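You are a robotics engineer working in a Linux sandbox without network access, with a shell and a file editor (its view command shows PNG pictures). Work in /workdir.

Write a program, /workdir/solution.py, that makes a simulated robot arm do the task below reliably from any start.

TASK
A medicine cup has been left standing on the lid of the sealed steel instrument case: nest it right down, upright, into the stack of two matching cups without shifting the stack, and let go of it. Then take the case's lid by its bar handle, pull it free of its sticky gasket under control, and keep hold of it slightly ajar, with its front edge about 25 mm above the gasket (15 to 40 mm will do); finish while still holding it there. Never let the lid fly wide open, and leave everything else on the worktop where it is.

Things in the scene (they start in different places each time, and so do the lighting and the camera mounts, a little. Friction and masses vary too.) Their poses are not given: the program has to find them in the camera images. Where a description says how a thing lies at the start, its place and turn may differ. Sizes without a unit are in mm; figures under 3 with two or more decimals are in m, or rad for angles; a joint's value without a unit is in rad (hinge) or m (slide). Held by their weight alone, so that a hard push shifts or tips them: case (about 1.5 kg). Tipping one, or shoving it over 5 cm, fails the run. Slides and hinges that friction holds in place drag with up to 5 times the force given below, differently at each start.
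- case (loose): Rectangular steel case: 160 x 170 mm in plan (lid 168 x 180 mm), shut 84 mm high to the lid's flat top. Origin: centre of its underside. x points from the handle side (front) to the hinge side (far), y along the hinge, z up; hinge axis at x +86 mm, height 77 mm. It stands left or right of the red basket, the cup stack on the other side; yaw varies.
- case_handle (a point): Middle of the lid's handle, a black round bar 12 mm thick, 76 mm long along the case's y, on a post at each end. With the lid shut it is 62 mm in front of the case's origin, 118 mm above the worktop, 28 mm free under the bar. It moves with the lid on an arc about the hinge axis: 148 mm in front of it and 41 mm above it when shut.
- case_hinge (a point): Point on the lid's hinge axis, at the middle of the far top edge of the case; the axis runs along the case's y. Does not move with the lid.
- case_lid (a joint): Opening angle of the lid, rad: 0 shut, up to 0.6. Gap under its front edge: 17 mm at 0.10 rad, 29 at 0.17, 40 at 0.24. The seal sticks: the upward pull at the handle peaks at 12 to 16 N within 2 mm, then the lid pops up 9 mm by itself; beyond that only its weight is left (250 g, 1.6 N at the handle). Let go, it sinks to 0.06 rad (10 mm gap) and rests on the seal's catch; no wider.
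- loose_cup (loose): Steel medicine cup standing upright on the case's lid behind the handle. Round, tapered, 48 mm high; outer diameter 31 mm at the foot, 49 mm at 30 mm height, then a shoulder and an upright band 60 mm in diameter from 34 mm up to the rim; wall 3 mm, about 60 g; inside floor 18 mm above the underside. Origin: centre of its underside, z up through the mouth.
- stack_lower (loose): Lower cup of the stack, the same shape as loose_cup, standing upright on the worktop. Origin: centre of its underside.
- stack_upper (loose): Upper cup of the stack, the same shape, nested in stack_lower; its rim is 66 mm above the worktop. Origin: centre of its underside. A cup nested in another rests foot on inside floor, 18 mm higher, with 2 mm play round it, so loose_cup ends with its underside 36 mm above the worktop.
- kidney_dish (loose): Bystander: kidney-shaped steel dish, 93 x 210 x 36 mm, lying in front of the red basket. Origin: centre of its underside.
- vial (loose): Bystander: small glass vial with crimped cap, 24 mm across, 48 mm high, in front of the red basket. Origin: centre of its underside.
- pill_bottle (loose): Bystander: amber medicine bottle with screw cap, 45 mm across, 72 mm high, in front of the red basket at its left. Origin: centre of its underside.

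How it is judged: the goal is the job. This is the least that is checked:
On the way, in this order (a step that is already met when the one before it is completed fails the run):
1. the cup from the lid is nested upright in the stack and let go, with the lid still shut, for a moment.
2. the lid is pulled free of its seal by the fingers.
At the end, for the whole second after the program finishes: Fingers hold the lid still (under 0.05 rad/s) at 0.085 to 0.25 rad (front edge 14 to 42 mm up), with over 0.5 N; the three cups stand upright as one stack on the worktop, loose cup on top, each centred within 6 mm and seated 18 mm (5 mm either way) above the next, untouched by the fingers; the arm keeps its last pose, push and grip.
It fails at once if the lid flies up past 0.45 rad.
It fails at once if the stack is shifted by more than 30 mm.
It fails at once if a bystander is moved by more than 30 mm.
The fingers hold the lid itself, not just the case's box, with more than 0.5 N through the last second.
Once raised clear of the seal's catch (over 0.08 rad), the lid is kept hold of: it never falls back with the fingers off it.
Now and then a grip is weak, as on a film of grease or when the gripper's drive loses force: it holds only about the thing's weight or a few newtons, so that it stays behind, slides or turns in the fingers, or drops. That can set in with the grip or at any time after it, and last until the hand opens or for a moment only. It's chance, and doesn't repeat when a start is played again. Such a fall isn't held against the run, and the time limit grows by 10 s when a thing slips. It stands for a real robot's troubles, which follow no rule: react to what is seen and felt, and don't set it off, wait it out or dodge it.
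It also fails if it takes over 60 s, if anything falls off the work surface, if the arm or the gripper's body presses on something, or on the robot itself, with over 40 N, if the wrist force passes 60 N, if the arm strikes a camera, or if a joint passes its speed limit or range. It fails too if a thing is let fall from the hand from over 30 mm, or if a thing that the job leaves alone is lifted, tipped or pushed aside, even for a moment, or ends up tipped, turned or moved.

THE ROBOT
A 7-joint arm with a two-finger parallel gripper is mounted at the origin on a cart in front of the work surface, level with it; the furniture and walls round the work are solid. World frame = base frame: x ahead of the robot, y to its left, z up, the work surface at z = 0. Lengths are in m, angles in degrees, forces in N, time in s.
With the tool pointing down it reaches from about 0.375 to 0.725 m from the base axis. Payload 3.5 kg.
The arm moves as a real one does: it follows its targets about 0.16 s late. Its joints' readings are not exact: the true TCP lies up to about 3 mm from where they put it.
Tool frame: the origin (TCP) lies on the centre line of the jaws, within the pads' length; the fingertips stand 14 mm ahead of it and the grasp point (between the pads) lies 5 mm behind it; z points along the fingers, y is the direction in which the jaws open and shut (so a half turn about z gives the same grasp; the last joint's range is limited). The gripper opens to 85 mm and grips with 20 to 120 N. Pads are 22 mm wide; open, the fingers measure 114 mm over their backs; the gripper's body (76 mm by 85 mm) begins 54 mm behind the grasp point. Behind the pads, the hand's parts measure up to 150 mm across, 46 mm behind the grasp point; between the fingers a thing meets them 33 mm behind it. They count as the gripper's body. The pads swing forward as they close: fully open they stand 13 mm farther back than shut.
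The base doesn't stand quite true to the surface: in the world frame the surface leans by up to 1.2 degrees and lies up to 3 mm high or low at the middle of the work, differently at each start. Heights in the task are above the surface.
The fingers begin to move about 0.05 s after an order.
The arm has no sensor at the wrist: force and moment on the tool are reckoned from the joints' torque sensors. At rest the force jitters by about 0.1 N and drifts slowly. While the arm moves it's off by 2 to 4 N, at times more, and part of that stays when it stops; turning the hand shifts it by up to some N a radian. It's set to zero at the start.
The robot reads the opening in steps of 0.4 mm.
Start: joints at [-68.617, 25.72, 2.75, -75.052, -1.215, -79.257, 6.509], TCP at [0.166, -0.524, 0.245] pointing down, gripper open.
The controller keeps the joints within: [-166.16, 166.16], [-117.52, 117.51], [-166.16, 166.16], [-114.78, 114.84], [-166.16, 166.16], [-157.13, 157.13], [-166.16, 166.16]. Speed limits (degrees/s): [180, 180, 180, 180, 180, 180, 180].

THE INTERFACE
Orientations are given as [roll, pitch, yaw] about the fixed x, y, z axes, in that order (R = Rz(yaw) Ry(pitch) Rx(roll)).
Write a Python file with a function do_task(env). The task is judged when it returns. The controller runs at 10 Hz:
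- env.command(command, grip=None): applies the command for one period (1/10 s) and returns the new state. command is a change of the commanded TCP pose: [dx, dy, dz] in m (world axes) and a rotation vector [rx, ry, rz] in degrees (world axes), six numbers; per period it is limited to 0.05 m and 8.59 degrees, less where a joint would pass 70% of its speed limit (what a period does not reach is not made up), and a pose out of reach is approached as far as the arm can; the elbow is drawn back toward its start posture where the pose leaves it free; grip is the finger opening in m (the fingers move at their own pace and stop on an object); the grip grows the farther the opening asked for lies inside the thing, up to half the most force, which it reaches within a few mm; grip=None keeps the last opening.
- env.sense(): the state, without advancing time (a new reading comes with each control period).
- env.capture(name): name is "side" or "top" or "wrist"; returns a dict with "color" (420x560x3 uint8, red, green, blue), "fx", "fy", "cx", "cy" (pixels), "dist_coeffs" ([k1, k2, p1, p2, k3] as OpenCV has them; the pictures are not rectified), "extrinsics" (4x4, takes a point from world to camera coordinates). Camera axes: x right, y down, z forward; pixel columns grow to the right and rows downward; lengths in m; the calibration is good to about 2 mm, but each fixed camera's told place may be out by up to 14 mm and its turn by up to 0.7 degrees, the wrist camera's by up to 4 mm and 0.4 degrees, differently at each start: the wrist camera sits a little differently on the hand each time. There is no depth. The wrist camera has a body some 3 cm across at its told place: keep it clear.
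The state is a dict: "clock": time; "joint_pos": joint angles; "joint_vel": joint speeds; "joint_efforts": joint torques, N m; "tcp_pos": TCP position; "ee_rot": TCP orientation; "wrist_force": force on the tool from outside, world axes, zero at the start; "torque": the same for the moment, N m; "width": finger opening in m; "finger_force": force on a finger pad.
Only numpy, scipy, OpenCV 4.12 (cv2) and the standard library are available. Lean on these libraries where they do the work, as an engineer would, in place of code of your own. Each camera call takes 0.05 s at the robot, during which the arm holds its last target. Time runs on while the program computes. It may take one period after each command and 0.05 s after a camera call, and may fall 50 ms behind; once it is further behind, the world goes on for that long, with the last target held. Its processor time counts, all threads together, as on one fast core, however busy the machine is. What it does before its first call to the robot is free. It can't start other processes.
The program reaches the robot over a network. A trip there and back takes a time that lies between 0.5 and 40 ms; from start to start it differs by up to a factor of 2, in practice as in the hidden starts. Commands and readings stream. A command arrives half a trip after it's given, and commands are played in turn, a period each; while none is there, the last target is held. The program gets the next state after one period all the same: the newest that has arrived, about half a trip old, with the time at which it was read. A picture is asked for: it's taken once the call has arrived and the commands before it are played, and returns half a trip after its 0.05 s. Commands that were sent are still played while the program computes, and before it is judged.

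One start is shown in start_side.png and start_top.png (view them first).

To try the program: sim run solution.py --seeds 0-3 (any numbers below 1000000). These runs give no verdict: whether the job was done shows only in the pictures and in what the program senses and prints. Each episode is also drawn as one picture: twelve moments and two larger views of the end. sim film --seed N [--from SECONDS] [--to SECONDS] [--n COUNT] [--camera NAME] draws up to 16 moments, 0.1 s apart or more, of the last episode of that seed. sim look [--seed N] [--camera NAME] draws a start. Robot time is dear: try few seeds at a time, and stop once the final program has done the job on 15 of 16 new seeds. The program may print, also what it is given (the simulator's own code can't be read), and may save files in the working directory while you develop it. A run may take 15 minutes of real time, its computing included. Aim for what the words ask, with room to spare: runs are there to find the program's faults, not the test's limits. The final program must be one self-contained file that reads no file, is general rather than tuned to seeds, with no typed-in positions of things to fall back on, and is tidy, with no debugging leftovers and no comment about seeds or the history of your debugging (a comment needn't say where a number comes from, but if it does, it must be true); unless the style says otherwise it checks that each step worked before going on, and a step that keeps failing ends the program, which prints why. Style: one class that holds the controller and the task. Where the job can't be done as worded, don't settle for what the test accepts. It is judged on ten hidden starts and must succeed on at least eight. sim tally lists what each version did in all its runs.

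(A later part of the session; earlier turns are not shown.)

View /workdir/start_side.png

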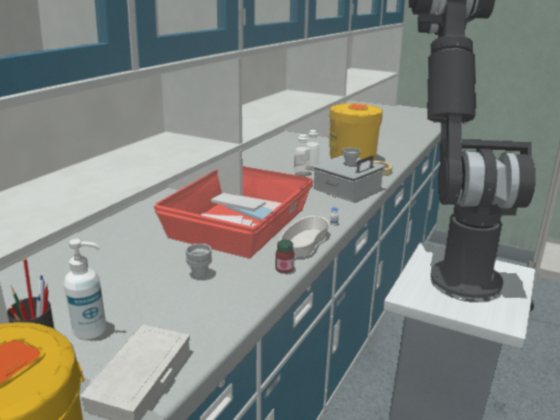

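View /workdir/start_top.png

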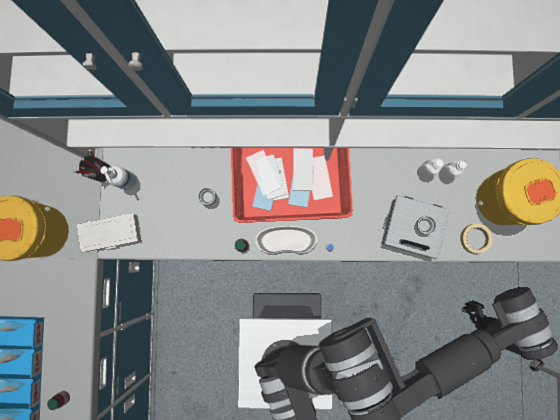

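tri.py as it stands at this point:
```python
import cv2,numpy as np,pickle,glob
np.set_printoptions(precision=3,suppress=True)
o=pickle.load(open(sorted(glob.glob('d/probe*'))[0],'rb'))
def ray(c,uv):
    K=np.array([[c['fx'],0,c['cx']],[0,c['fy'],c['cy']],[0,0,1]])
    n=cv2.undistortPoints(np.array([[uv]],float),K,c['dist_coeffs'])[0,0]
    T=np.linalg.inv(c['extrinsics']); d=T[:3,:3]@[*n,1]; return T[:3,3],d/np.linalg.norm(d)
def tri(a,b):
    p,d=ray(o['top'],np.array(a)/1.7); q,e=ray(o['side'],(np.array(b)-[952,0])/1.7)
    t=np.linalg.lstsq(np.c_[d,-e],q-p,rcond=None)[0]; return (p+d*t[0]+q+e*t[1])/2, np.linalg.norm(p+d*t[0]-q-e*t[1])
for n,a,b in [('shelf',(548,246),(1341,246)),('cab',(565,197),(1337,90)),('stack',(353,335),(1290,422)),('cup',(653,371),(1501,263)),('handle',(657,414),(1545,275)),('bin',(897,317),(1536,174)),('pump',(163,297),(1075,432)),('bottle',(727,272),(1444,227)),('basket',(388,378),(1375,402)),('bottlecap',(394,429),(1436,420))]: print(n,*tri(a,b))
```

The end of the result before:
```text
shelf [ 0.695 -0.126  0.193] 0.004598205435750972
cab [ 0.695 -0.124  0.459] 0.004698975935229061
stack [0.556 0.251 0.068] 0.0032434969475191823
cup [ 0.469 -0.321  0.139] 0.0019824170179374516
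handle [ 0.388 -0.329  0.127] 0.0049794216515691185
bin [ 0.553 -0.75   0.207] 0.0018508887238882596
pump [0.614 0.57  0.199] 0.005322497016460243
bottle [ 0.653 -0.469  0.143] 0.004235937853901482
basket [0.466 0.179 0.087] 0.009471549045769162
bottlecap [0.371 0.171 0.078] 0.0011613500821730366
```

```bash
cd /workdir; cat > probe2.py <<'E'
import numpy as np, pickle, time
from scipy.spatial.transform import Rotation as Rot
np.set_printoptions(precision=4,suppress=True,linewidth=200)
def down(y): return Rot.from_euler('xyz',[180,0,y],degrees=True)
class P:
    def __init__(s,env):
        s.env=env; s.s=env.sense(); s.p=s.s['tcp_pos'].copy(); s.r=Rot.from_euler('xyz',s.s['ee_rot'],degrees=True); s.log=[]; s.pics=[]
    def step(s,p=None,r=None,g=None):
        p=s.p if p is None else np.array(p,float); r=s.r if r is None else r
        s.s=s.env.command(np.r_[p-s.p,(r*s.r.inv()).as_rotvec(degrees=True)],g); s.p=p; s.r=r; s.log.append((s.p,s.s))
    def move(s,p,yaw=None,v=0.3,g=None,w=4):
        r=s.r if yaw is None else down(yaw); p0,r0=s.p,s.r; rv=(r*r0.inv()).as_rotvec()
        n=int(max(3,np.ceil(15*max(np.linalg.norm(p-p0)/v,np.degrees(np.linalg.norm(rv))/70))))
        for i in range(1,n+1):
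            u=i/n; u=u*u*(3-2*u); s.step(p0+(p-p0)*u,Rot.from_rotvec(rv*u)*r0,g)
        for i in range(w): s.step()
        print(round(s.s['clock'],2),s.p,s.s['tcp_pos']-s.p,s.s['ee_rot'],s.s['joint_pos'].round(0),s.s['wrist_force'])
    def pic(s,n='wrist'): s.pics.append((n,s.env.capture(n),s.s))
def do_task(env):
    a=P(env); A=np.array
    a.pic('top')
    a.move(A([0.40,-0.33,0.26]),14); a.pic()
    a.move(A([0.43,-0.33,0.20]),14); a.pic()
    a.move(A([0.39,-0.28,0.22]),-76); a.pic()
    a.move(A([0.39,-0.33,0.18]),-76); a.pic()
    a.move(A([0.45,-0.30,0.22]),-90,w=0)
    a.move(A([0.55,0.31,0.20]),-90); a.pic()
    a.move(A([0.55,0.31,0.15]),-90); a.pic()
    a.move(A([0.55,0.25,0.13]),-90); a.pic(); a.pic('side'); a.pic('top')
    a.move(A([0.46,0.36,0.10]),-90,g=0); a.pic()
    a.move(A([0.46,0.36,0.028]),-90)
    for i in range(30):
        a.step(a.p-[0,0,0.001]); print(a.p[2].round(4),a.s['tcp_pos'],a.s['wrist_force'],a.s['width'])
        if i==2: f0=a.s['wrist_force']
        if i>2 and a.s['wrist_force'][2]-f0[2]>8: break
    for i in range(4): a.step(); print(a.p[2].round(4),a.s['tcp_pos'],a.s['wrist_force'])
    a.move(A([0.46,0.36,0.05]),-90)
    pickle.dump((a.log,a.pics),open('/workdir/d/p2.pkl','wb'))
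E
sim run probe2.py --seeds 1; python3 -c "
import pickle,cv2,numpy as np
l,p=pickle.load(open('d/p2.pkl','rb'))
im=[c['color'][...,::-1] for n,c,s in p[1:10]]
cv2.imwrite('m.png',np.vstack([np.hstack(im[i:i+3]) for i in (0,3,6)]))"
```

View /workdir/m.png

```text
seed 1: ran (18.56 s)
  peaks (forces smoothed over 0.04 s; joint_speed as a share of its limit): {'wrist_N': 25.15, 'joint_speed': 0.37}
  printed:
    2.35 [ 0.4  -0.33  0.26] [-0.0022 -0.0025  0.0025] [179.7513  -0.2551  13.9144] [-45.  18.  16. -83.  -5. -79. -44.] [ 1.4295  7.0873 -1.5868]
    3.2 [ 0.43 -0.33  0.2 ] [-0.0019 -0.0016  0.0026] [179.7855  -0.2095  14.0159] [-41.  24.  12. -84.  -5. -72. -42.] [2.0427 6.9538 0.884 ]
    5.65 [ 0.39 -0.28  0.22] [-0.0003 -0.001   0.0024] [179.8006  -0.289  -75.9298] [-24.  19.  -6. -89.   2. -72.  45.] [-0.2469  0.5356  0.4939]
    6.5 [ 0.39 -0.33  0.18] [-0.0005 -0.001   0.0028] [179.8645  -0.3029 -75.9395] [-30.  25.  -5. -88.   2. -68.  40.] [-0.7406  1.6259 -0.0301]
    6.96 [ 0.45 -0.3   0.22] [-0.0214 -0.0123 -0.011 ] [179.7815  -0.2686 -85.2496] [-27.  26.  -4. -81.   2. -73.  54.] [1.2329 0.5076 1.1034]
    10.46 [0.55 0.31 0.2 ] [-0.0007 -0.0012  0.0026] [179.8039  -0.3111 -89.905 ] [ 29.  37.  11. -63.  -7. -81. 128.] [ 0.6791 -0.2619  0.5491]
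    11.21 [0.55 0.31 0.15] [-0.0007 -0.0012  0.0032] [179.7625  -0.3057 -89.9234] [ 29.  39.   9. -67.  -6. -74. 128.] [ 0.1271  0.4284 -0.1103]
    12.06 [0.55 0.25 0.13] [-0.0014  0.0006  0.0022] [179.7229  -0.2725 -89.7309] [ 26.  37.   6. -75.  -4. -69. 122.] [ 0.0843 -1.0141  1.291 ]
    13.41 [0.46 0.36 0.1 ] [-0.0005 -0.0014  0.0032] [179.8158  -0.2557 -89.9637] [ 40.  36.   5. -81.  -3. -63. 136.] [-0.1641  0.0039  1.2395]
    14.26 [0.46  0.36  0.028] [-0.0006 -0.0012  0.0031] [179.7836  -0.3024 -89.9261] [ 41.  42.   4. -84.  -3. -54. 136.] [0.1229 1.0819 1.0742]
    0.027 [0.4595 0.3586 0.0308] [-0.8657  0.9967  0.8736] 0.0
    0.026 [0.4594 0.3587 0.0301] [-1.2904  1.0498 -0.2367] 0.0
    0.025 [0.4594 0.3588 0.0291] [-0.6558  1.7213  0.2028] 0.0
    0.024 [0.4593 0.3588 0.0281] [-0.7997  1.7186 -0.0344] 0.0
    0.023 [0.4592 0.3588 0.027 ] [-0.3163  1.4989  0.4095] 0.0
    0.022 [0.4592 0.3588 0.026 ] [-0.3438  1.7705  0.2006] 0.0
    0.021 [0.4592 0.3588 0.025 ] [-1.115   1.7308  0.6805] 0.0
    0.02 [0.4592 0.3588 0.024 ] [-0.833   0.8813  0.102 ] 0.0
    0.019 [0.4592 0.3588 0.023 ] [-1.3894 -0.2195  0.9175] 0.0
    0.018 [0.4592 0.3588 0.022 ] [-0.3432  0.2195 -0.7067] 0.0
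    0.017 [0.4592 0.3588 0.021 ] [-0.2292 -0.05   -0.0069] 0.0
    0.016 [0.4592 0.3588 0.02  ] [ 0.0784 -0.5339  0.4053] 0.0
    0.015 [0.4592 0.3588 0.019 ] [-0.3936 -0.5318 -0.3893] 0.0
    0.014 [0.4592 0.3588 0.018 ] [-0.9872 -0.4546 -0.8182] 0.0
    0.013 [0.4592 0.3588 0.017 ] [-1.3748  0.8337 -0.3778] 0.0
    0.012 [0.4592 0.3588 0.016 ] [-2.5741  0.6002 -0.7259] 0.0
    0.011 [0.4592 0.3588 0.015 ] [-2.6575  0.7489 -0.4271] 0.0
    0.01 [0.4592 0.3588 0.0142] [-3.5668 -0.1105  6.4125] 0.0
    0.009 [0.4592 0.3588 0.0141] [-6.3313 -1.5766 14.8114] 0.0
    0.009 [0.4592 0.3588 0.014 ] [-8.6207 -2.4201 21.8097]
    0.009 [0.4592 0.3588 0.014 ] [-9.2341 -2.7289 23.6652]
    0.009 [0.4592 0.3588 0.014 ] [-9.3612 -2.8714 24.4888]
    0.009 [0.4592 0.3588 0.014 ] [-9.2204 -2.5611 24.6636]
    17.26 [0.46 0.36 0.05] [-0.0011 -0.0013  0.0018] [179.7182  -0.3363 -89.9086] [ 42.  40.   3. -83.  -2. -57. 135.] [-0.9831  1.5989  0.2885]
seed 1 drawn, picture: /workdir/pics/film_2_1.png
1 run
```

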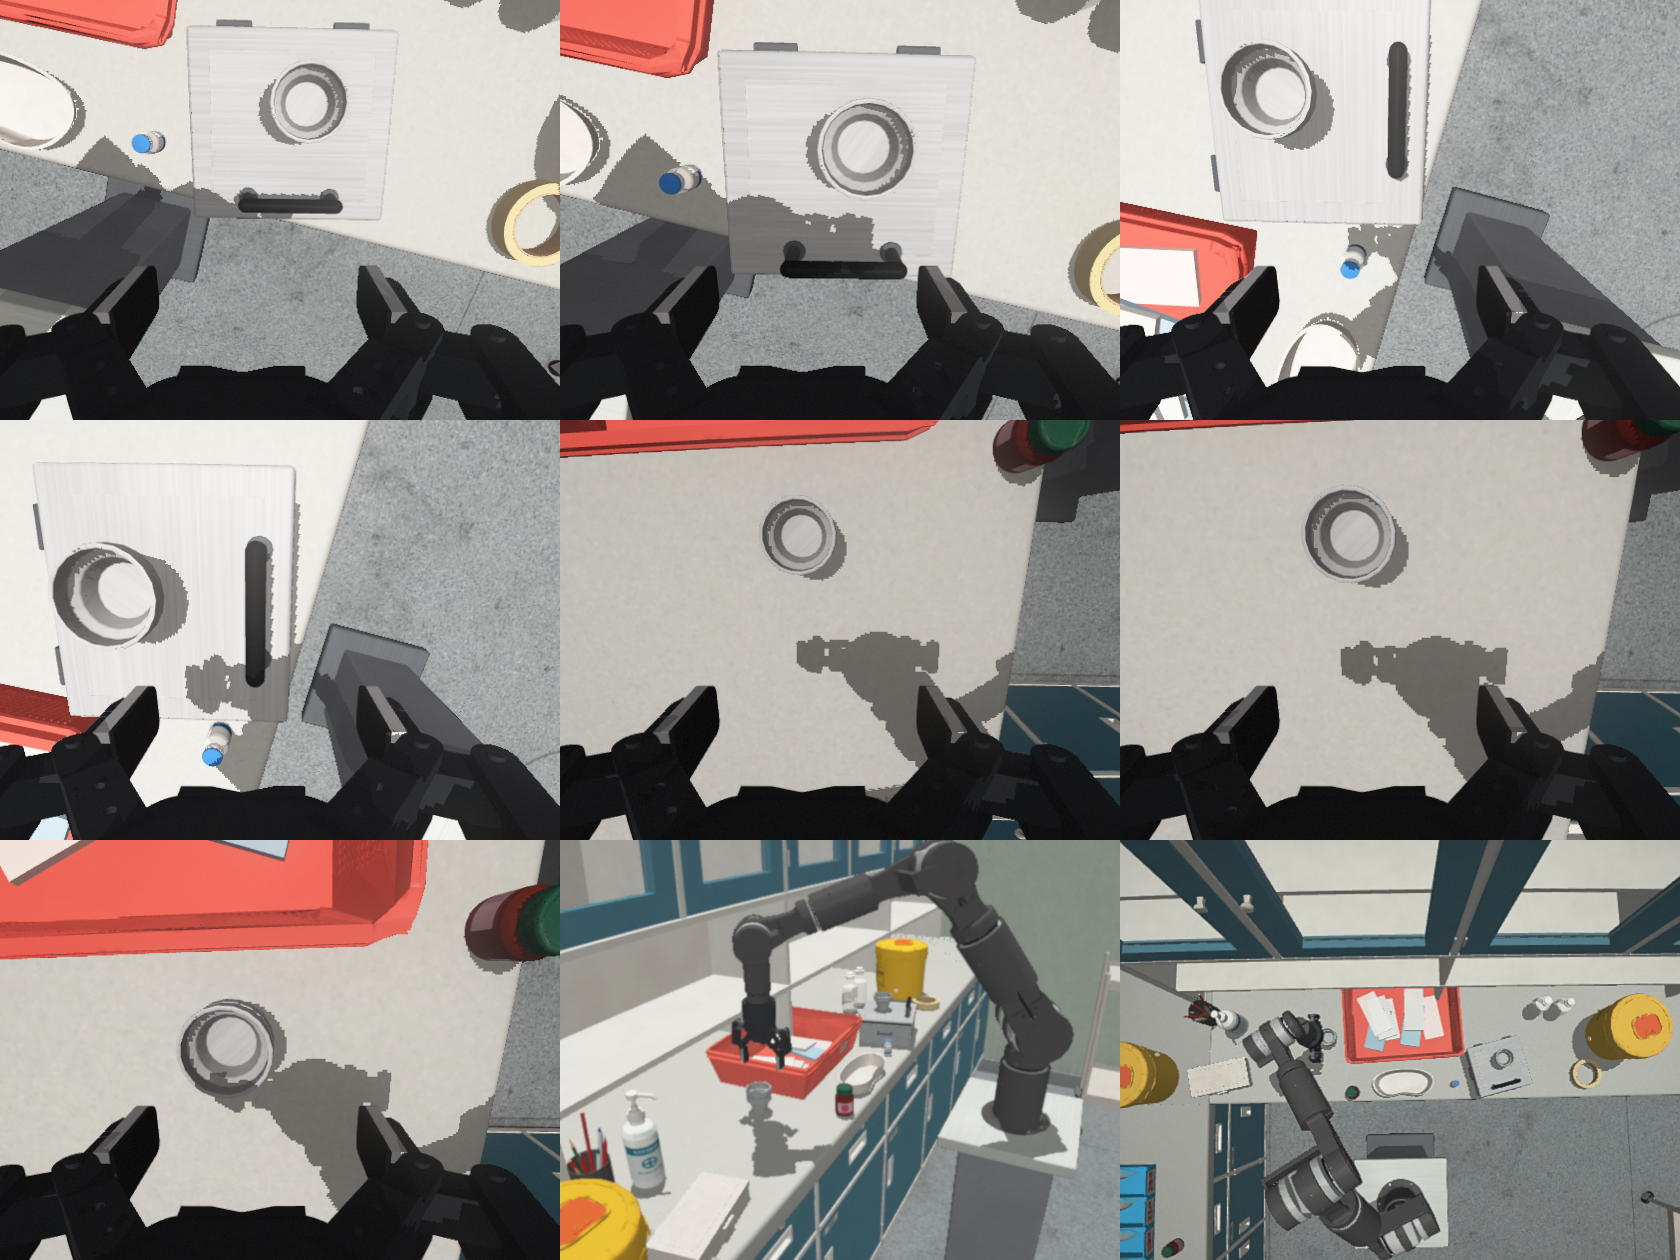

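```bash
cd /workdir; cat > t.py <<'E'
import pickle,cv2,numpy as np
from tri import ray
l,p=pickle.load(open('d/p2.pkl','rb'))
cs=[(1,308,101),(2,306,147),(3,147,90),(4,104,174),(6,230,115),(7,226,208)]
im=[cv2.resize(cv2.getRectSubPix(p[i][1]['color'][...,::-1].copy(),(130,130),(x,y)),None,fx=4.5,fy=4.5,interpolation=cv2.INTER_CUBIC) for i,x,y in cs]
cv2.imwrite('m.png',np.vstack([np.hstack(im[i:i+3]) for i in (0,3)]))
def tr(L):
    A=np.zeros((3,3));b=np.zeros(3)
    for i,uv in L:
        o,d=ray(p[i][1],uv);M=np.eye(3)-np.outer(d,d);A+=M;b+=M@o
    return np.linalg.solve(A,b)
print(tr([(1,(290,205)),(2,(284,270)),(3,(277,110)),(4,(256,193))]))
for i,uv in [(1,(290,205)),(2,(284,270)),(3,(277,110)),(4,(256,193)),(4,(257,125)),(4,(255,260))]:
    o,d=ray(p[i][1],uv);print(o+d*(0.118-o[2])/d[2])
E
python3 t.py | tail -7
```

View /workdir/m.png

```text
[ 0.4   -0.351  0.125]
[ 0.396 -0.351  0.118]
[ 0.395 -0.352  0.118]
[ 0.4   -0.351  0.118]
[ 0.401 -0.352  0.118]
[ 0.409 -0.39   0.118]
[ 0.392 -0.31   0.118]
```

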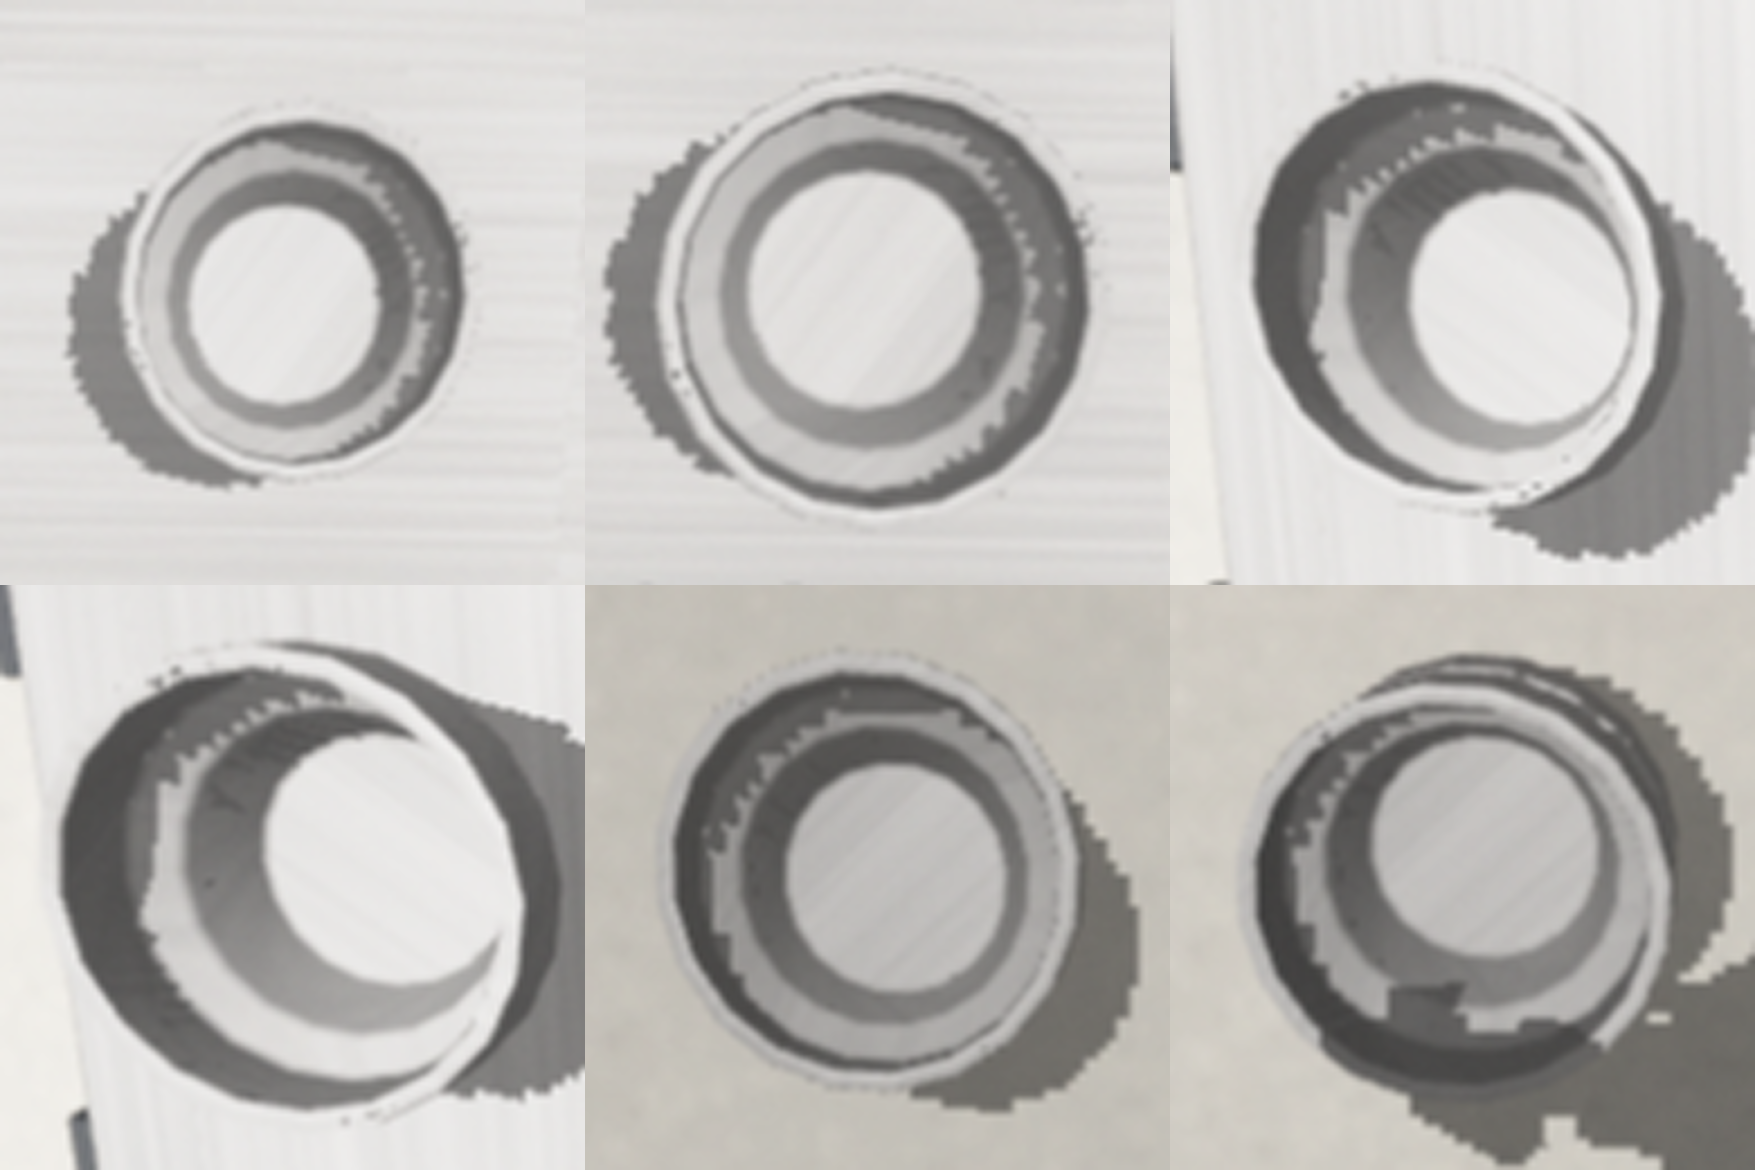

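```bash
cd /workdir; cat >> t.py <<'E'
print('cup',tr([(1,(308,101)),(2,(306,147)),(3,(147,90)),(4,(104,174))]))
print('stack',tr([(5,(238,115)),(6,(230,115)),(7,(226,208))]))
for i,uv in [(5,(238,115)),(6,(230,115)),(7,(226,208))]:
    o,d=ray(p[i][1],uv);print(o+d*(0.066-o[2])/d[2])
E
python3 t.py | tail -5
```

```text
cup [ 0.482 -0.344  0.132]
stack [0.574 0.241 0.053]
[0.573 0.241 0.066]
[0.572 0.241 0.066]
[0.573 0.237 0.066]
```

```bash
cd /workdir; sed '/^def do_task/,$d' probe2.py > base.py; cat base.py > probe3.py; cat >> probe3.py <<'E'
def do_task(env):
    a=P(env); A=np.array
    off=A([-0.001,-0.001,0.0027])
    def pr(): print(round(a.s['clock'],2),a.p+off,a.s['tcp_pos'],a.s['wrist_force'].round(1),a.s['torque'].round(2),round(a.s['width'],4),round(a.s['finger_force'],1))
    a.move(A([0.482,-0.344,0.18])-off,13,w=0)
    a.move(A([0.482,-0.344,0.130])-off,13); a.pic()
    for i in range(7): a.step(g=0.05); pr()
    a.pic()
    a.move(A([0.482,-0.344,0.18])-off,13); a.pic(); a.pic('side')
    a.move(A([0.573,0.29,0.18])-off,-90); a.pic()
    a.move(A([0.573,0.29,0.15])-off,-90); a.pic()
    a.move(A([0.573,0.24,0.125])-off,-90); a.pic()
    a.move(A([0.573,0.24,0.092])-off,-90,v=0.05); a.pic()
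    for i in range(18):
        a.step(a.p-[0,0,0.001]); pr()
        if i==2: f0=a.s['wrist_force']
        if i>2 and a.s['wrist_force'][2]-f0[2]>4: break
    a.pic()
    for i in range(5): a.step(g=0.085); pr()
    a.move(A([0.573,0.29,0.17])-off,-90) if 0 else a.move(A([0.573,0.24,0.17])-off,-90,w=0)
    a.move(A([0.573,0.29,0.17])-off,-90); a.pic()
    a.move(A([0.399,-0.351,0.18])-off,-77.5,g=0.05); a.pic()
    a.move(A([0.399,-0.351,0.116])-off,-77.5,v=0.1); a.pic()
    for i in range(8): a.step(g=0.0); pr()
    a.pic(); a.pic('side')
    for i in range(50):
        d=0.0004 if i<25 else 0.0006
        a.step(a.p+[d*0.3,d*0.07,d]); pr()
        if i in (20,35): a.pic('side')
    a.pic(); a.pic('side')
    pickle.dump((a.log,a.pics),open('/workdir/d/p3.pkl','wb'))
E
sim run probe3.py --seeds 1; python3 -c "
import pickle,cv2,numpy as np
l,p=pickle.load(open('d/p3.pkl','rb'))
im=[c['color'][...,::-1] for n,c,s in p if n=='wrist']
print(len(im))
im=im[:8]+im[8:9]+im[10:]
cv2.imwrite('m.png',np.vstack([np.hstack(im[i:i+3]) for i in (0,3,6,9)]))
im=[cv2.resize(c['color'][130:230,280:410,::-1],None,fx=4,fy=4,interpolation=cv2.INTER_CUBIC) for n,c,s in p if n=='side']
cv2.imwrite('m2.png',np.vstack([np.hstack(im[1:3]),np.hstack(im[3:5])]))
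"
```

View /workdir/m.png

View /workdir/m2.png

```text
seed 1: ran (26.82 s)
  peaks (forces smoothed over 0.04 s; joint_speed as a share of its limit): {'wrist_N': 11.59, 'joint_speed': 0.43}
  printed:
    1.9 [ 0.483  -0.343   0.1773] [-0.0076 -0.0029  0.0047] [179.7503  -0.3484  11.2968] [-43.  30.  20. -78. -10. -73. -35.] [2.8928 4.8184 0.1061]
    2.6 [ 0.483  -0.343   0.1273] [-0.0017 -0.0019  0.003 ] [179.7492  -0.2361  13.0313] [-40.  34.  15. -81.  -9. -66. -37.] [ 0.7278  7.3589 -1.0536]
    2.75 [ 0.482 -0.344  0.13 ] [ 0.4811 -0.3439  0.1292] [ 0.7  7.3 -1.3] [0.2  0.08 0.62] 0.08 0.0
    2.85 [ 0.482 -0.344  0.13 ] [ 0.4814 -0.3439  0.1294] [ 0.5  7.5 -0.7] [0.19 0.07 0.62] 0.0664 0.0
    2.95 [ 0.482 -0.344  0.13 ] [ 0.4829 -0.3446  0.1301] [-0.5  6.6  0.2] [0.16 0.05 0.6 ] 0.0569 64.1
    3.05 [ 0.482 -0.344  0.13 ] [ 0.4829 -0.3445  0.1301] [-0.   6.7  3.3] [ 0.13 -0.02  0.59] 0.0569 64.4
    3.15 [ 0.482 -0.344  0.13 ] [ 0.4829 -0.3445  0.1301] [-0.1  6.8  3.8] [0.14 0.03 0.6 ] 0.0569 64.4
    3.25 [ 0.482 -0.344  0.13 ] [ 0.4829 -0.3445  0.1301] [0.1 6.8 4.1] [0.13 0.02 0.59] 0.0569 64.5
    3.35 [ 0.482 -0.344  0.13 ] [ 0.4829 -0.3445  0.1301] [-0.3  6.3  4.8] [ 0.09 -0.    0.6 ] 0.0569 64.5
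    4.1 [ 0.483  -0.343   0.1773] [-0.0009 -0.0007  0.0013] [179.8683  -0.2278  13.1108] [-37.  32.  11. -75.  -6. -73. -39.] [ 0.8342  7.6631 -2.0677]
    7.9 [0.574  0.291  0.1773] [-0.0012 -0.0005  0.0028] [179.7889  -0.2817 -89.8669] [ 30.  41.   3. -60.  -2. -79. 123.] [ 0.6439 -0.0678  0.3639]
    8.66 [0.574  0.291  0.1473] [-0.0008 -0.0012  0.0026] [179.7524  -0.304  -89.9237] [ 30.  42.   3. -63.  -2. -75. 123.] [-1.5279  0.8305  0.2721]
    9.41 [0.574  0.241  0.1223] [-0.0015  0.0004  0.0023] [179.7163  -0.3249 -89.7695] [ 26.  41.   3. -70.  -2. -70. 119.] [-0.9387  2.1312 -0.4997]
    10.86 [0.574  0.241  0.0893] [-0.0008 -0.0012  0.0025] [179.7596  -0.2988 -89.9187] [ 26.  42.   3. -72.  -3. -66. 119.] [1.3249 1.3902 0.2186]
    11.01 [0.573 0.24  0.091] [0.5732 0.2398 0.0916] [ 1.3  1.2 -0.1] [ 0.01 -0.04  0.09] 0.0569 64.0
    11.11 [0.573 0.24  0.09 ] [0.5733 0.2398 0.0913] [ 1.3  1.6 -0.6] [ 0.07 -0.04  0.06] 0.0569 64.0
    11.21 [0.573 0.24  0.089] [0.5732 0.2398 0.0904] [ 0.8  0.2 -0.1] [-0.   -0.02  0.06] 0.0569 64.0
    11.31 [0.573 0.24  0.088] [0.5732 0.2398 0.0893] [ 0.5 -0.6 -0.7] [ 0.01 -0.02  0.06] 0.0569 64.0
    11.41 [0.573 0.24  0.087] [0.5732 0.2398 0.0883] [0.9 0.1 0. ] [-0.06 -0.    0.08] 0.0569 64.0
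    11.51 [0.573 0.24  0.086] [0.5732 0.2398 0.0873] [ 1.5 -0.5  0. ] [-0.05 -0.03  0.14] 0.0569 64.0
    11.61 [0.573 0.24  0.085] [0.5732 0.2398 0.0863] [ 0.8  0.1 -0.4] [ 0.02 -0.01  0.07] 0.0569 64.0
    11.71 [0.573 0.24  0.084] [0.5732 0.2398 0.0853] [ 0.4 -0.7 -1. ] [ 0.03 -0.02  0.05] 0.0569 64.0
    11.81 [0.573 0.24  0.083] [0.5732 0.2398 0.0843] [-0.4 -0.6 -1.4] [ 0.06 -0.02 -0.01] 0.0569 64.0
    11.91 [0.573 0.24  0.082] [0.5732 0.2398 0.0833] [ 0.3 -0.9 -1.2] [ 0.05 -0.03  0.04] 0.0569 64.0
    12.01 [0.573 0.24  0.081] [0.5732 0.2398 0.0823] [ 0.3 -1.3 -0.8] [ 0.01 -0.01  0.05] 0.0569 64.0
    12.11 [0.573 0.24  0.08 ] [0.5732 0.2398 0.0813] [ 0.  -1.5 -0.2] [-0.06 -0.    0.04] 0.0569 64.0
    12.21 [0.573 0.24  0.079] [0.5732 0.2398 0.0803] [ 0.3 -0.5  0.8] [-0.02  0.04  0.05] 0.0569 64.1
    12.31 [0.573 0.24  0.078] [0.5734 0.2398 0.0802] [-1.9 -0.4  9.2] [-0.17  0.52 -0.  ] 0.0569 65.0
    12.46 [0.573 0.24  0.078] [0.574  0.2401 0.079 ] [-0.7 -0.1  1.8] [-0.16  0.06 -0.06] 0.0628 0.0
    12.56 [0.573 0.24  0.078] [0.5733 0.2399 0.0779] [-0.5  0.3  2.3] [-0.19  0.07 -0.06] 0.0763 0.0
    12.66 [0.573 0.24  0.078] [0.5732 0.2398 0.0777] [-1.2  1.3  2.7] [-0.18  0.06 -0.11] 0.0848 0.0
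    12.76 [0.573 0.24  0.078] [0.5732 0.2398 0.0777] [-1.3  1.5  2.8] [-0.19  0.1  -0.12] 0.0851 0.0
    12.86 [0.573 0.24  0.078] [0.5732 0.2398 0.0776] [-1.3  1.3  2.8] [-0.17  0.09 -0.11] 0.0851 0.0
    13.36 [0.574  0.241  0.1673] [-0.0012 -0.0014 -0.0227] [179.5803  -0.4021 -89.9139] [ 25.  39.   5. -69.  -3. -73. 120.] [ 0.3541 -0.5104  1.0311]
    14.06 [0.574  0.291  0.1673] [-0.0005 -0.0016  0.0028] [179.8266  -0.2723 -89.9282] [ 28.  41.   7. -62.  -5. -78. 124.] [-0.5416  1.235  -1.2019]
    17.91 [ 0.4    -0.35    0.1773] [-0.0006 -0.001   0.0023] [179.7433  -0.271  -77.371 ] [-32.  27.  -5. -84.   2. -69.  40.] [0.2653 3.0629 0.3526]
    19.36 [ 0.4    -0.35    0.1133] [-0.0008 -0.0012  0.0025] [179.7554  -0.2956 -77.4183] [-33.  31.  -3. -89.   1. -60.  41.] [ 1.326  -0.4074  0.3407]
    19.51 [ 0.399 -0.351  0.116] [ 0.3991 -0.3512  0.1155] [ 1.3 -1.1  0.3] [-0.06 -0.03  0.11] 0.044 0.0
    19.61 [ 0.399 -0.351  0.116] [ 0.3991 -0.3511  0.1153] [ 1.  -1.   0.3] [-0.05 -0.03  0.1 ] 0.0294 0.0
    19.71 [ 0.399 -0.351  0.116] [ 0.3991 -0.3511  0.1152] [ 0.5 -1.1  0.4] [-0.06 -0.02  0.04] 0.0143 0.0
    19.81 [ 0.399 -0.351  0.116] [ 0.3992 -0.3511  0.1152] [-1.1  0.   5.8] [0.27 0.23 0.05] 0.0099 58.5
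    19.91 [ 0.399 -0.351  0.116] [ 0.3992 -0.3511  0.1152] [-1.1  0.1  5.8] [0.3  0.25 0.06] 0.0099 58.6
    20.01 [ 0.399 -0.351  0.116] [ 0.3992 -0.3511  0.1152] [-0.9  0.3  5.7] [0.28 0.22 0.05] 0.0099 58.6
    20.11 [ 0.399 -0.351  0.116] [ 0.3992 -0.3511  0.1152] [-0.8  0.   5.7] [0.27 0.19 0.04] 0.0099 58.6
    20.21 [ 0.399 -0.351  0.116] [ 0.3992 -0.3511  0.1152] [-0.8 -0.2  5.6] [0.26 0.17 0.04] 0.0099 58.5
    20.42 [ 0.3991 -0.351   0.1164] [ 0.3992 -0.3511  0.1152] [-0.7 -0.1  4.9] [0.25 0.2  0.05] 0.0099 58.5
    20.52 [ 0.3992 -0.3509  0.1168] [ 0.3992 -0.3511  0.1152] [-1.3  0.   3.5] [0.27 0.27 0.06] 0.0099 58.4
    20.62 [ 0.3994 -0.3509  0.1172] [ 0.3992 -0.3511  0.1153] [-1.2 -1.2 -0.3] [0.13 0.29 0.09] 0.0099 58.4
    20.72 [ 0.3995 -0.3509  0.1176] [ 0.3993 -0.3511  0.1157] [-0.1 -2.5 -1.1] [-0.17  0.08  0.04] 0.0099 58.4
    20.82 [ 0.3996 -0.3509  0.118 ] [ 0.3994 -0.351   0.1161] [-0.  -3.1 -2.9] [-0.21  0.06  0.03] 0.0099 58.3
    20.92 [ 0.3997 -0.3508  0.1184] [ 0.3995 -0.351   0.1165] [-0.7 -2.9 -5.2] [-0.18  0.09 -0.  ] 0.0099 58.3
    21.02 [ 0.3998 -0.3508  0.1188] [ 0.3996 -0.351   0.1169] [ 0.1 -3.  -5.9] [-0.21  0.1   0.07] 0.0099 58.3
    21.12 [ 0.4    -0.3508  0.1192] [ 0.3996 -0.3508  0.1172] [ 0.  -3.2 -7. ] [-0.21  0.1   0.02] 0.0099 58.3
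    21.22 [ 0.4001 -0.3507  0.1196] [ 0.3998 -0.3507  0.1179] [ 1.4 -2.9 -7.5] [-0.12  0.08  0.12] 0.0099 58.3
    21.32 [ 0.4002 -0.3507  0.12  ] [ 0.4    -0.3507  0.1188] [ 0.7 -1.  -5.3] [-0.06  0.07  0.06] 0.0099 58.5
    21.42 [ 0.4003 -0.3507  0.1204] [ 0.4003 -0.3506  0.1198] [ 1.3  0.1 -2.1] [0.01 0.03 0.04] 0.0099 58.8
    21.52 [ 0.4004 -0.3507  0.1208] [ 0.4006 -0.3505  0.1206] [0.7 0.5 0.1] [-0.01  0.07  0.01] 0.0099 59.0
    21.62 [ 0.4006 -0.3506  0.1212] [ 0.4008 -0.3505  0.1211] [1.4 0.6 0.8] [-0.03  0.08  0.06] 0.0099 59.1
    21.72 [ 0.4007 -0.3506  0.1216] [ 0.4008 -0.3505  0.1212] [1.2 0.5 0.5] [-0.02  0.08  0.02] 0.0099 59.1
    21.82 [ 0.4008 -0.3506  0.122 ] [ 0.4009 -0.3505  0.1215] [2.  0.9 0.8] [-0.03  0.08  0.07] 0.0099 59.1
    21.92 [ 0.4009 -0.3506  0.1224] [ 0.401  -0.3504  0.1217] [1.1 0.8 0.5] [-0.04  0.1   0.01] 0.0099 59.0
    22.02 [ 0.401  -0.3505  0.1228] [ 0.4011 -0.3504  0.122 ] [ 0.9  0.5 -0.9] [ 0.   0.1 -0. ] 0.0099 59.0
    22.12 [ 0.4012 -0.3505  0.1232] [ 0.4012 -0.3504  0.1223] [ 1.3  0.6 -1.7] [-0.01  0.09  0.02] 0.0099 58.9
    22.22 [ 0.4013 -0.3505  0.1236] [ 0.4013 -0.3504  0.1226] [ 1.2  0.4 -2.7] [-0.02  0.08  0.02] 0.0099 58.8
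    22.32 [ 0.4014 -0.3504  0.124 ] [ 0.4014 -0.3503  0.1228] [ 1.5  0.1 -3.6] [-0.05  0.09  0.02] 0.0099 58.6
    22.42 [ 0.4015 -0.3504  0.1244] [ 0.4016 -0.3503  0.1232] [ 1.2  0.6 -4.1] [-0.04  0.1   0.  ] 0.0099 58.6
    22.57 [ 0.4016 -0.3504  0.1248] [ 0.4018 -0.3503  0.1239] [ 1.   0.9 -3.7] [-0.1   0.15 -0.01] 0.0099 58.6
    22.67 [ 0.4018 -0.3504  0.1252] [ 0.4019 -0.3502  0.1243] [ 0.9  1.1 -4. ] [-0.07  0.16 -0.04] 0.0099 58.6
    22.77 [ 0.4019 -0.3503  0.1256] [ 0.4021 -0.3502  0.1247] [ 1.7  1.1 -4.1] [-0.07  0.15  0.04] 0.0099 58.5
    22.87 [ 0.402  -0.3503  0.126 ] [ 0.4022 -0.3502  0.1251] [ 2.   1.4 -4. ] [-0.1   0.15  0.07] 0.0099 58.5
    22.97 [ 0.4022 -0.3503  0.1266] [ 0.4024 -0.3501  0.1255] [ 1.8  2.2 -4.2] [-0.06  0.14  0.04] 0.0099 58.5
    23.07 [ 0.4024 -0.3502  0.1272] [ 0.4025 -0.3501  0.126 ] [ 1.5  3.4 -3.8] [-0.05  0.13 -0.06] 0.0099 58.5
    23.17 [ 0.4025 -0.3502  0.1278] [ 0.4027 -0.3501  0.1266] [ 1.9  2.8 -4.5] [ 0.02  0.08 -0.03] 0.0099 58.5
    23.27 [ 0.4027 -0.3501  0.1284] [ 0.4029 -0.35    0.1272] [ 3.1  3.  -5.1] [0.06 0.04 0.06] 0.0099 58.4
    23.37 [ 0.4029 -0.3501  0.129 ] [ 0.4029 -0.3501  0.1278] [ 2.4  2.2 -5.1] [0.02 0.12 0.03] 0.0099 58.4
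    23.47 [ 0.4031 -0.35    0.1296] [ 0.4029 -0.3501  0.1284] [ 2.9  2.8 -5.3] [0.04 0.1  0.08] 0.0099 58.4
    23.57 [ 0.4033 -0.35    0.1302] [ 0.403  -0.3501  0.129 ] [ 2.6  3.2 -6.1] [0.07 0.15 0.06] 0.0099 58.4
    23.67 [ 0.4034 -0.35    0.1308] [ 0.4032 -0.3501  0.1296] [ 2.9  2.9 -6.4] [0.09 0.17 0.07] 0.0099 58.4
    23.77 [ 0.4036 -0.3499  0.1314] [ 0.4034 -0.3501  0.1302] [ 2.8  2.5 -6.8] [0.11 0.2  0.08] 0.0099 58.4
    23.87 [ 0.4038 -0.3499  0.132 ] [ 0.4036 -0.3501  0.1308] [ 3.1  2.  -6.9] [0.09 0.23 0.15] 0.0099 58.3
    23.97 [ 0.404  -0.3498  0.1326] [ 0.4038 -0.35    0.1314] [ 3.3  2.7 -7.5] [0.15 0.26 0.15] 0.0099 58.3
    24.12 [ 0.4042 -0.3498  0.1332] [ 0.404  -0.35    0.1322] [ 2.6  1.9 -8.4] [0.17 0.31 0.09] 0.0099 58.3
    24.22 [ 0.4043 -0.3498  0.1338] [ 0.4041 -0.35    0.1327] [ 2.   2.6 -8. ] [0.14 0.35 0.04] 0.0099 58.3
    24.32 [ 0.4045 -0.3497  0.1344] [ 0.4043 -0.3499  0.1332] [ 1.4  2.1 -7.8] [0.1  0.41 0.02] 0.0099 58.3
    24.42 [ 0.4047 -0.3497  0.135 ] [ 0.4045 -0.3499  0.1338] [ 1.   2.9 -8. ] [ 0.13  0.46 -0.02] 0.0099 58.3
    24.52 [ 0.4049 -0.3496  0.1356] [ 0.4046 -0.3499  0.1344] [ 1.2  3.  -8.6] [0.18 0.49 0.01] 0.0099 58.2
    24.62 [ 0.4051 -0.3496  0.1362] [ 0.4048 -0.3498  0.135 ] [ 1.4  2.7 -8.5] [0.14 0.53 0.06] 0.0099 58.2
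    24.72 [ 0.4052 -0.3495  0.1368] [ 0.405  -0.3498  0.1356] [ 1.   3.5 -7.9] [0.12 0.59 0.03] 0.0099 58.2
    24.82 [ 0.4054 -0.3495  0.1374] [ 0.4051 -0.3498  0.1362] [ 0.7  2.7 -8.2] [0.12 0.64 0.02] 0.0099 58.2
    24.92 [ 0.4056 -0.3495  0.138 ] [ 0.4058 -0.3499  0.1374] [ 1.5  2.9 -4.4] [0.33 0.14 0.11] 0.0099 58.4
    25.02 [ 0.4058 -0.3494  0.1386] [ 0.4061 -0.3498  0.1379] [ 2.4  2.1 -5. ] [0.22 0.08 0.15] 0.0099 58.4
    25.12 [ 0.406  -0.3494  0.1392] [ 0.4063 -0.3498  0.1384] [ 3.3  2.  -5.4] [ 0.17 -0.02  0.17] 0.0099 58.4
    25.22 [ 0.4061 -0.3493  0.1398] [ 0.4065 -0.3497  0.1388] [ 3.1  2.7 -4.8] [ 0.1  -0.03  0.12] 0.0099 58.3
    25.32 [ 0.4063 -0.3493  0.1404] [ 0.4067 -0.3497  0.1393] [ 3.5  2.9 -5.1] [ 0.14 -0.04  0.14] 0.0099 58.3
    25.42 [ 0.4065 -0.3493  0.141 ] [ 0.4069 -0.3496  0.1399] [ 2.8  2.6 -5.8] [ 0.17 -0.03  0.1 ] 0.0099 58.3
seed 1 drawn, picture: /workdir/pics/film_3_1.png
1 run
13
```

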